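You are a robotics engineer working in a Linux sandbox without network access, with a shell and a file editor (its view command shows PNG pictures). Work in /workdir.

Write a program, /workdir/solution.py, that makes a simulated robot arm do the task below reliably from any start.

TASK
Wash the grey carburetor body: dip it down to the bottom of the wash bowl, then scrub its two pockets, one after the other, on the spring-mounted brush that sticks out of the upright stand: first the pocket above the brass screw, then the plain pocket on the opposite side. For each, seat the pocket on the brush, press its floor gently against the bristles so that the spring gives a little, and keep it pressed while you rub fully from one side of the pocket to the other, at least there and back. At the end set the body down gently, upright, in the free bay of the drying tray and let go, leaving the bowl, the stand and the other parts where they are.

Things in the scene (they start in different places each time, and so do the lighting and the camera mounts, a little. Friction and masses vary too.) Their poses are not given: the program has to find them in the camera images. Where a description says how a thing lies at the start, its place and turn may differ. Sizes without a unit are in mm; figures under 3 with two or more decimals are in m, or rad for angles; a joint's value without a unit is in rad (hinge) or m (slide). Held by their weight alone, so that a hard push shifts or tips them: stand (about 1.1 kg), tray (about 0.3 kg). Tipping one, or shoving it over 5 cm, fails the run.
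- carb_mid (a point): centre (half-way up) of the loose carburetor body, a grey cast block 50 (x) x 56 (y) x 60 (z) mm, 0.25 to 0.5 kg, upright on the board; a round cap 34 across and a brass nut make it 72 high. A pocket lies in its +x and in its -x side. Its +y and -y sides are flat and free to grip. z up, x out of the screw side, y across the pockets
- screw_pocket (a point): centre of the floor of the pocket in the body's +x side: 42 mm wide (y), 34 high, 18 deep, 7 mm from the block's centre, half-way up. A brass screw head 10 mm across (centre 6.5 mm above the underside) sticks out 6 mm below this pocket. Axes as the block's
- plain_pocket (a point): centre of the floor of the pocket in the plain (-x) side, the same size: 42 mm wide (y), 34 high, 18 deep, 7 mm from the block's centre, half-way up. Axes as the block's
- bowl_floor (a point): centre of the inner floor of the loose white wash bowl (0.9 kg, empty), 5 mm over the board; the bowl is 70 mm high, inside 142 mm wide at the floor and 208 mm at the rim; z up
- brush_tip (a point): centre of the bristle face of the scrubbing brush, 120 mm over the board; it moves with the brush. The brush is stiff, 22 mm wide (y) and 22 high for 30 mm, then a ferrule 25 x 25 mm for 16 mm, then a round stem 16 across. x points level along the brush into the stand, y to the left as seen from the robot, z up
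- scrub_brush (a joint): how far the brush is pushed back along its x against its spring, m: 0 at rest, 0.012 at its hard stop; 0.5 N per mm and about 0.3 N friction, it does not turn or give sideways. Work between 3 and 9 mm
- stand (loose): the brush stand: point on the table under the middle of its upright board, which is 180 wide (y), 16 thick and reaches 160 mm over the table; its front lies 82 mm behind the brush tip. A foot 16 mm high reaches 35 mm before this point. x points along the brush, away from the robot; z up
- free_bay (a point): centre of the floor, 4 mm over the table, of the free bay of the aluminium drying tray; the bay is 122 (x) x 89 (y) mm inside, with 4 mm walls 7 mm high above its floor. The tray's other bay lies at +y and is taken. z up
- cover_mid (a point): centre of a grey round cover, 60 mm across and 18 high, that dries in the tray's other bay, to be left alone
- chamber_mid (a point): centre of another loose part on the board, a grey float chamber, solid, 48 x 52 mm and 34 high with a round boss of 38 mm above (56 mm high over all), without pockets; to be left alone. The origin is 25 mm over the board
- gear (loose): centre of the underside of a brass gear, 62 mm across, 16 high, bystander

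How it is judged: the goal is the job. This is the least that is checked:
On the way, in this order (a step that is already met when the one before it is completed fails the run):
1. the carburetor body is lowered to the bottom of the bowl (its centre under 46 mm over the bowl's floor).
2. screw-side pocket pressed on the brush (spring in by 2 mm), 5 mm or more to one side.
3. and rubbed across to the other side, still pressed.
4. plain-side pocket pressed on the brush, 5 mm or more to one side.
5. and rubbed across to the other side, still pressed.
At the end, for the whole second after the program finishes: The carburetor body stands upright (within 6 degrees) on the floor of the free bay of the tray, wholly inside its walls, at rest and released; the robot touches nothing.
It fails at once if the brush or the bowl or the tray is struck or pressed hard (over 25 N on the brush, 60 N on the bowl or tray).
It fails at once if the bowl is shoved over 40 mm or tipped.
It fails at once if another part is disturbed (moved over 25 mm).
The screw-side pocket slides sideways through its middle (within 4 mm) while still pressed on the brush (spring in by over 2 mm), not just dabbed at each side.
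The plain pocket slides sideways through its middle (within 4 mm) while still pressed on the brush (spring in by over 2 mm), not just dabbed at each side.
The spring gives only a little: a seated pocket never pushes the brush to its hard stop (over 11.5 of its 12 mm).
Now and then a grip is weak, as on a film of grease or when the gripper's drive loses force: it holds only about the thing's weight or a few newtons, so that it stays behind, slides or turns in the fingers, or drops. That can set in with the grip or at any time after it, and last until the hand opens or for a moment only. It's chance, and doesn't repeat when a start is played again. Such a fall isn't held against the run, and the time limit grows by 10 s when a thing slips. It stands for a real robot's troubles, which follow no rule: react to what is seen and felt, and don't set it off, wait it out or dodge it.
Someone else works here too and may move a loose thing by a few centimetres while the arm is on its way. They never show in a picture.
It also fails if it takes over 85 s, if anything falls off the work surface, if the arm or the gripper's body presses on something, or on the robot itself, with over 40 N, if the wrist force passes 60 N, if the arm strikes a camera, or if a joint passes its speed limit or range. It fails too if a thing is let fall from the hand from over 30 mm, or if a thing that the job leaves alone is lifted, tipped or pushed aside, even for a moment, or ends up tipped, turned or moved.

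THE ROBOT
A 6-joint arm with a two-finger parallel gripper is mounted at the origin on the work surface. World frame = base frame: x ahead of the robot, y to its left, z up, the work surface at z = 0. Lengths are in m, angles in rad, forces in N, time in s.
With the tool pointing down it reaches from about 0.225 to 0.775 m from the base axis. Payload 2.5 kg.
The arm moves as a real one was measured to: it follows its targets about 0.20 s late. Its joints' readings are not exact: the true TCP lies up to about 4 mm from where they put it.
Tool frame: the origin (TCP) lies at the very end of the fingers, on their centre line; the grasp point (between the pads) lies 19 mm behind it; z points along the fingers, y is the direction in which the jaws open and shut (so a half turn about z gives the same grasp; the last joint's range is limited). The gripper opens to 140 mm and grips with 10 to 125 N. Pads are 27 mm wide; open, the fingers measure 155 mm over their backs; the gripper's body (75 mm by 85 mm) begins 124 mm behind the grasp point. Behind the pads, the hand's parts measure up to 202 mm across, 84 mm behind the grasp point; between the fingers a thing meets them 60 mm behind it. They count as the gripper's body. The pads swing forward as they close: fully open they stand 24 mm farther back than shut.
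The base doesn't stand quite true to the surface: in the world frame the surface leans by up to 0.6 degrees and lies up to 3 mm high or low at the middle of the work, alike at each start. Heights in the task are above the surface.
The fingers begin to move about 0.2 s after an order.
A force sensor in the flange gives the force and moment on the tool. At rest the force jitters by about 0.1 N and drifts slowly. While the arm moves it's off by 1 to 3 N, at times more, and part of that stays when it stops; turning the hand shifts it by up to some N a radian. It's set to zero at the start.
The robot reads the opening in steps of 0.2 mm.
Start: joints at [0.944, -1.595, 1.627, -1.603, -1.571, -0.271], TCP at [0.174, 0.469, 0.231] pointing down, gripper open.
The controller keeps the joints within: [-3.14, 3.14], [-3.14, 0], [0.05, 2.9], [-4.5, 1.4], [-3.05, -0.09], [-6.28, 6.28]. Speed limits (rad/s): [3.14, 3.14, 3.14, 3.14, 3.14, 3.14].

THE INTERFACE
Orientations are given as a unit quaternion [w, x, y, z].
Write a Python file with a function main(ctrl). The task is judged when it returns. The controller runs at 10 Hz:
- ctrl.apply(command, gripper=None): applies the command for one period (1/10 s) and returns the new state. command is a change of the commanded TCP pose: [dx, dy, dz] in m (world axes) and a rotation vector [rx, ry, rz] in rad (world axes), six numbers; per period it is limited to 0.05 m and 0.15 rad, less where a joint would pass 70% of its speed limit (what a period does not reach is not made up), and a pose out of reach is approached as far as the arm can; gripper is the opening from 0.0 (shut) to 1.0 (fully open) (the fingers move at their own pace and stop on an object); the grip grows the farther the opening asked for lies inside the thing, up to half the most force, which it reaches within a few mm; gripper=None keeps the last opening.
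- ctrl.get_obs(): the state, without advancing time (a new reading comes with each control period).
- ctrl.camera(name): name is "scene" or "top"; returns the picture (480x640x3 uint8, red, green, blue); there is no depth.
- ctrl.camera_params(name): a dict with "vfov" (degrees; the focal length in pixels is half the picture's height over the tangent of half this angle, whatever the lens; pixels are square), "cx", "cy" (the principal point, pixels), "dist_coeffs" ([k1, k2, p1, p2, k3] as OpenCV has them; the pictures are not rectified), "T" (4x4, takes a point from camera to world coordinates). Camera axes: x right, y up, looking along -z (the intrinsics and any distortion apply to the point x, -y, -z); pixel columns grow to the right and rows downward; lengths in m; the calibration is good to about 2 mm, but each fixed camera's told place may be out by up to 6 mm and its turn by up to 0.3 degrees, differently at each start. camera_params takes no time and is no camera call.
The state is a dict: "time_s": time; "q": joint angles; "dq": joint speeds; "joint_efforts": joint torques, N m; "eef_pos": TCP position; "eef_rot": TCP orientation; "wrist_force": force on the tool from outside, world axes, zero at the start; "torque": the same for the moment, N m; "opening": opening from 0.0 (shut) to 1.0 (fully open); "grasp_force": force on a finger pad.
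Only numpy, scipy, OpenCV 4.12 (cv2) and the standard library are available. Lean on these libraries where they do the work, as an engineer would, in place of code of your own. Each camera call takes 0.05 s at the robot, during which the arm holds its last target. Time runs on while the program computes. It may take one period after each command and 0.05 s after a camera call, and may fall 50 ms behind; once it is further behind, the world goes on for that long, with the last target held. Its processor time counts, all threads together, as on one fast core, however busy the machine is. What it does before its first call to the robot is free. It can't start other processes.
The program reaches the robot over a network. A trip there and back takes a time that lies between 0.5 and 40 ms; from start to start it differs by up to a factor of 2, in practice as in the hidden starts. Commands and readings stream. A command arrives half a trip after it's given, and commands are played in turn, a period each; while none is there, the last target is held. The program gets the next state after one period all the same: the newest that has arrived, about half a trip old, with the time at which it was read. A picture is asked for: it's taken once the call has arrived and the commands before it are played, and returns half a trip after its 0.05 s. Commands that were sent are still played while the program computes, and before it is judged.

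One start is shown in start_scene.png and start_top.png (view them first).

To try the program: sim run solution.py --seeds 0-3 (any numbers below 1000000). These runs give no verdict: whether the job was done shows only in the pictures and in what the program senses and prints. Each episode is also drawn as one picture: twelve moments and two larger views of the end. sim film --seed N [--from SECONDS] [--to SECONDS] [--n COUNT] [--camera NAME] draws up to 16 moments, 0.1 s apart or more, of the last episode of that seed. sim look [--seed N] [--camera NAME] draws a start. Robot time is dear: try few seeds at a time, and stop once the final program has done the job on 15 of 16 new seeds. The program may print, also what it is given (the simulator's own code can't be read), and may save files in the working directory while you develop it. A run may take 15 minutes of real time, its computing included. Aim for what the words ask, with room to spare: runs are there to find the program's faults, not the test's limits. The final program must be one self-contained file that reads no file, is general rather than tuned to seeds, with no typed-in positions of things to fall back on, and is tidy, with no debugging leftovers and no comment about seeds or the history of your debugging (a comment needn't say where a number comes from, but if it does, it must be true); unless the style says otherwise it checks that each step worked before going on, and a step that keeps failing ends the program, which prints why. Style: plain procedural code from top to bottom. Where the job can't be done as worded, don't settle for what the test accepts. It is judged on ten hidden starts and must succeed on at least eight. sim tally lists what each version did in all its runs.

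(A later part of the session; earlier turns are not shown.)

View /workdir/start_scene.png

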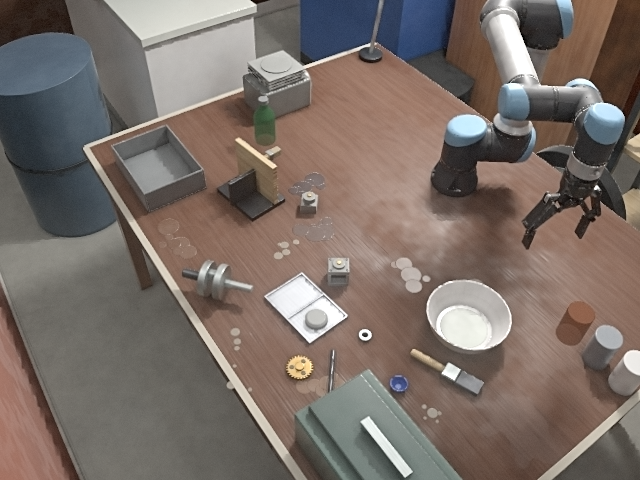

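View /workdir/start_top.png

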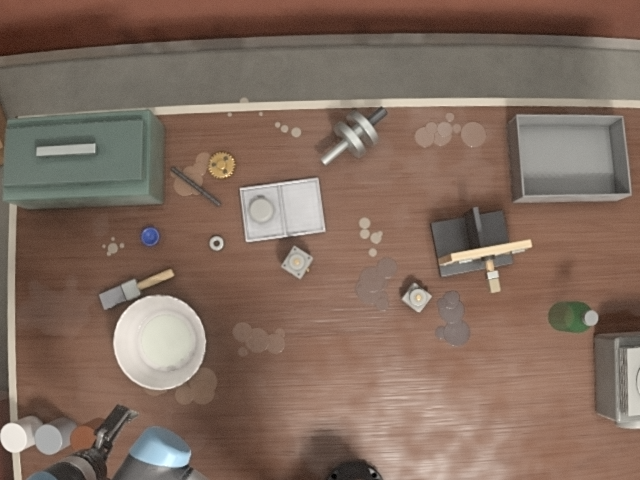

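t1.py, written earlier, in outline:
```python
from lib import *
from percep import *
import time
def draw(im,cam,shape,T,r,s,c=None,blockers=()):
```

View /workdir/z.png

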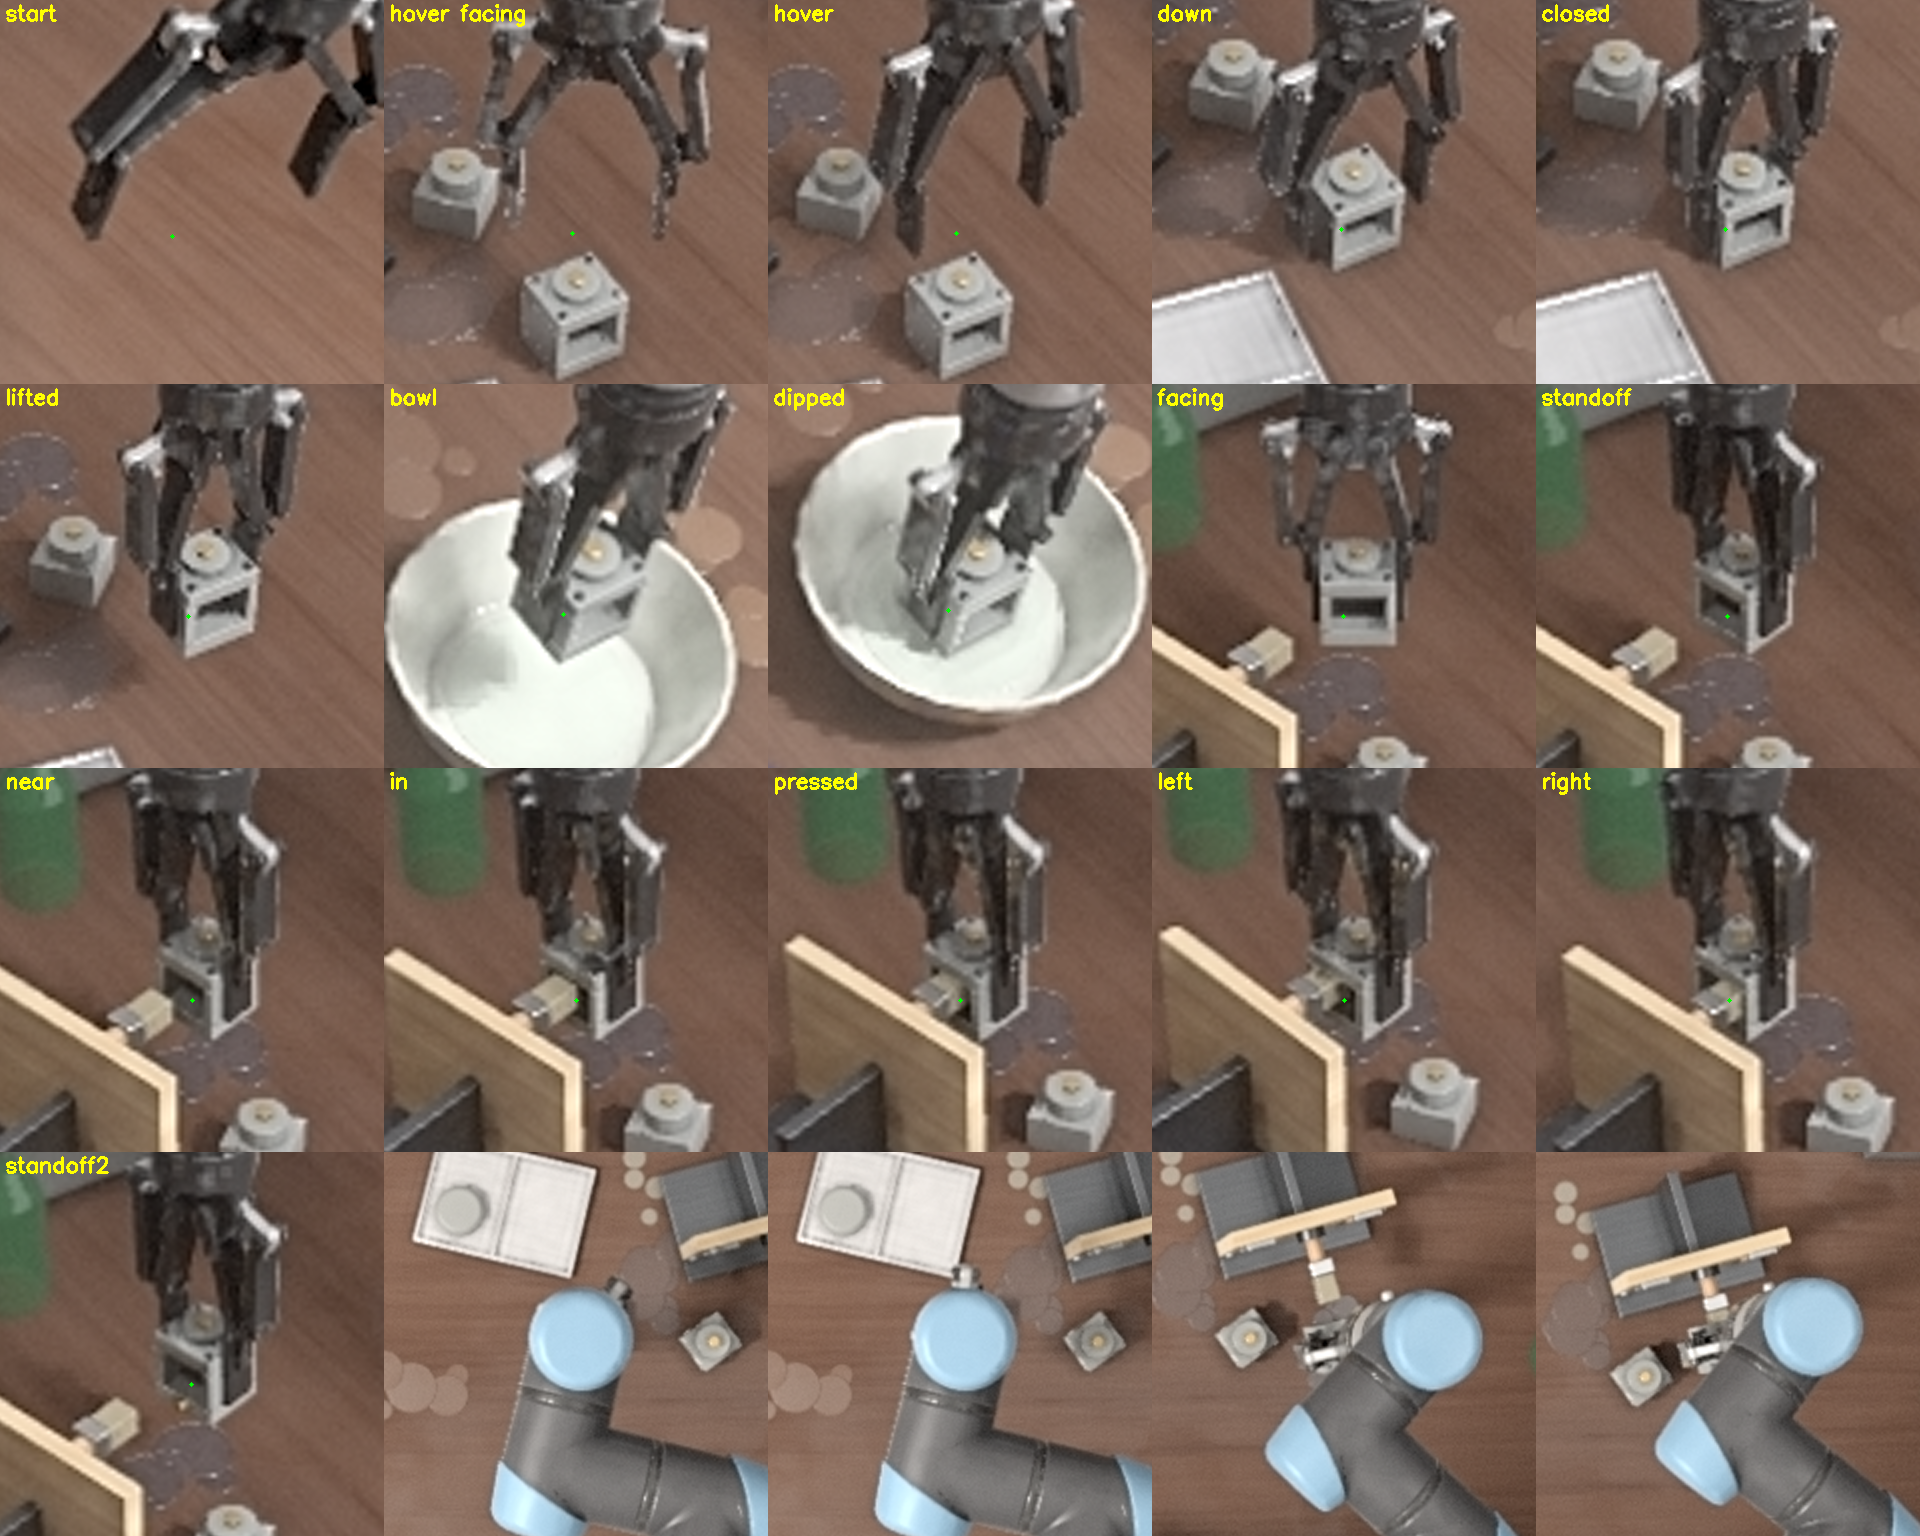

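```bash
cd /workdir; cat > t2.py <<'E'
from t1 import *
log,pics,sp,tp=pickle.load(open('data/ex1.pkl','rb'))
np.set_printoptions(precision=1,suppress=True,linewidth=200)
for t,c,o in log:
    if t.startswith('touch') and o['wrist_force'][2]>0 and t!=last: print(t,o['eef_pos']*1000,o['wrist_force']);last=t
    elif not t.startswith('touch'): last=''
def hand(o):
    w,x,y,z=o['eef_rot'];return pose(o['eef_pos'],2*np.arctan2(y,x))
ax=(sp['T'][:3,0],sp['T'][:3,1],Z)
ims=[]
for n,o,s,t in pics:
    v=make_view(s,sp);H=hand(o)
    sc,S=fit(STAND,[v],pose((.535,-.184,0),.25),.015,.15)
    print(n,'stand %.2f'%sc,S[:2,3]*1000,'%.1f'%np.degrees(yaw_of(S)),end=' ')
    w=o['opening']*70+.65
    for th in (7.5,):
        bx=[((-13.5,w,0),(13.5,w+th,60)),((-13.5,-w-th,0),(13.5,-w,60))]
        marks=[m for b in bx for m in box_edges(*b,3) if m[2]<.03]
        F=model(marks,bx)
        sc,U=fit(F,[v],H,.03,0,axes=ax);print('fing %.2f'%sc,(U-H)[:3,3]@sp['T'][:3,:2]*1000,end=' ')
    if o['grasp_force']>0:
        bl=[(H,np.array([((-14,28,0),(14,36,40)),((-14,-36,0),(14,-28,40)),((-18,28,40),(18,65,130)),((-18,-65,40),(18,-28,130))])*MM)]
        B=H@pose((0,0,.0175));sc,V=fit(BODY,[v],B,.02,0,bl,ax);print('body %.2f'%sc,(V-B)[:3,3]@sp['T'][:3,:2]*1000,end='')
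        ims.append(draw(s,sp,BODY,V,32,6,blockers=bl))
    else: ims.append(draw(s,sp,F,U,48,4))
    print()
while len(ims)%5: ims.append(ims[0]*0)
cv2.imwrite('z.png',np.vstack([np.hstack(ims[i:i+5]) for i in range(0,15,5)])[:,:,::-1])
E
python3 t2.py; sim tally
```

View /workdir/z.png

```text
touch[0.38, -0.2] [ 379.8 -199.8   12.7] [-12.6 -10.8   8.3]
touch[0.5, 0.19] [499.8 190.1  14.3] [-13.5 -11.9   9.4]
start stand 0.46 [ 535.6 -184.3] 14.3 fing 0.44 [14.7 21. ] 
hover facing stand 0.43 [ 535.9 -184. ] 14.3 fing 0.32 [13.5 25.5] 
hover stand 0.42 [ 535.9 -184. ] 14.3 fing 0.38 [ 9.3 12.3] 
down stand 0.43 [ 535.6 -184.6] 14.3 fing 0.29 [10.5 11.4] 
closed stand 0.42 [ 535.6 -184.6] 14.3 fing 0.27 [15.   4.5] body 0.42 [8.7 6. ]
lifted stand 0.41 [ 535.9 -184. ] 14.3 fing 0.35 [10.8  6.9] body 0.46 [7.8 6. ]
bowl stand 0.42 [ 535.9 -183.7] 14.5 fing 0.32 [17.4 30.6] body 0.38 [6. 6.]
dipped stand 0.45 [ 535.6 -184.3] 14.3 fing 0.30 [18.6 29.7] body 0.36 [7.2 6.3]
facing stand 0.46 [ 535.6 -184.3] 14.3 fing 0.50 [10.8  6.9] body 0.45 [9.6 6.3]
standoff stand 0.46 [ 535.6 -184.3] 14.3 fing 0.35 [7.8 6.6] body 0.35 [10.8  4.2]
near stand 0.46 [ 535.6 -184.3] 14.3 fing 0.34 [7.2 7.2] body 0.27 [12.3  6.9]
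in stand 0.44 [ 535.9 -184. ] 14.3 fing 0.35 [7.2 8.1] body 0.27 [10.5  2.7]
pressed stand 0.40 [ 535.3 -183.7] 13.9 fing 0.33 [6.6 7.8] body 0.32 [9.6 3.9]
left stand 0.40 [ 536.5 -177.4] 9.0 fing 0.31 [8.4 7.8] body 0.28 [10.2  3.9]
right stand 0.41 [ 538.9 -182.8] 14.5 fing 0.34 [8.4 6.3] body 0.33 [10.8  3.3]
standoff2 stand 0.46 [ 538.9 -182.8] 14.5 fing 0.34 [7.5 6.6] body 0.34 [9.6 3. ]
version 1, cap.py: 2 runs, on seeds 0-1; peak wrist force 0 N, highest fall 0 mm, largest shift of a thing to be left alone 0 mm
version 2, cap.py: 10 runs, on seeds 2-11; peak wrist force 0 N, highest fall 0 mm, largest shift of a thing to be left alone 0 mm
version 3, ex1.py: 1 runs, on seeds 1; peak wrist force 62 N, highest fall 0 mm, largest shift of a thing to be left alone 2 mm
version 4, ex1.py: 1 runs, on seeds 0; peak wrist force 60 N, highest fall 0 mm, largest shift of a thing to be left alone 3 mm
The program as it stands hasn't run.
```

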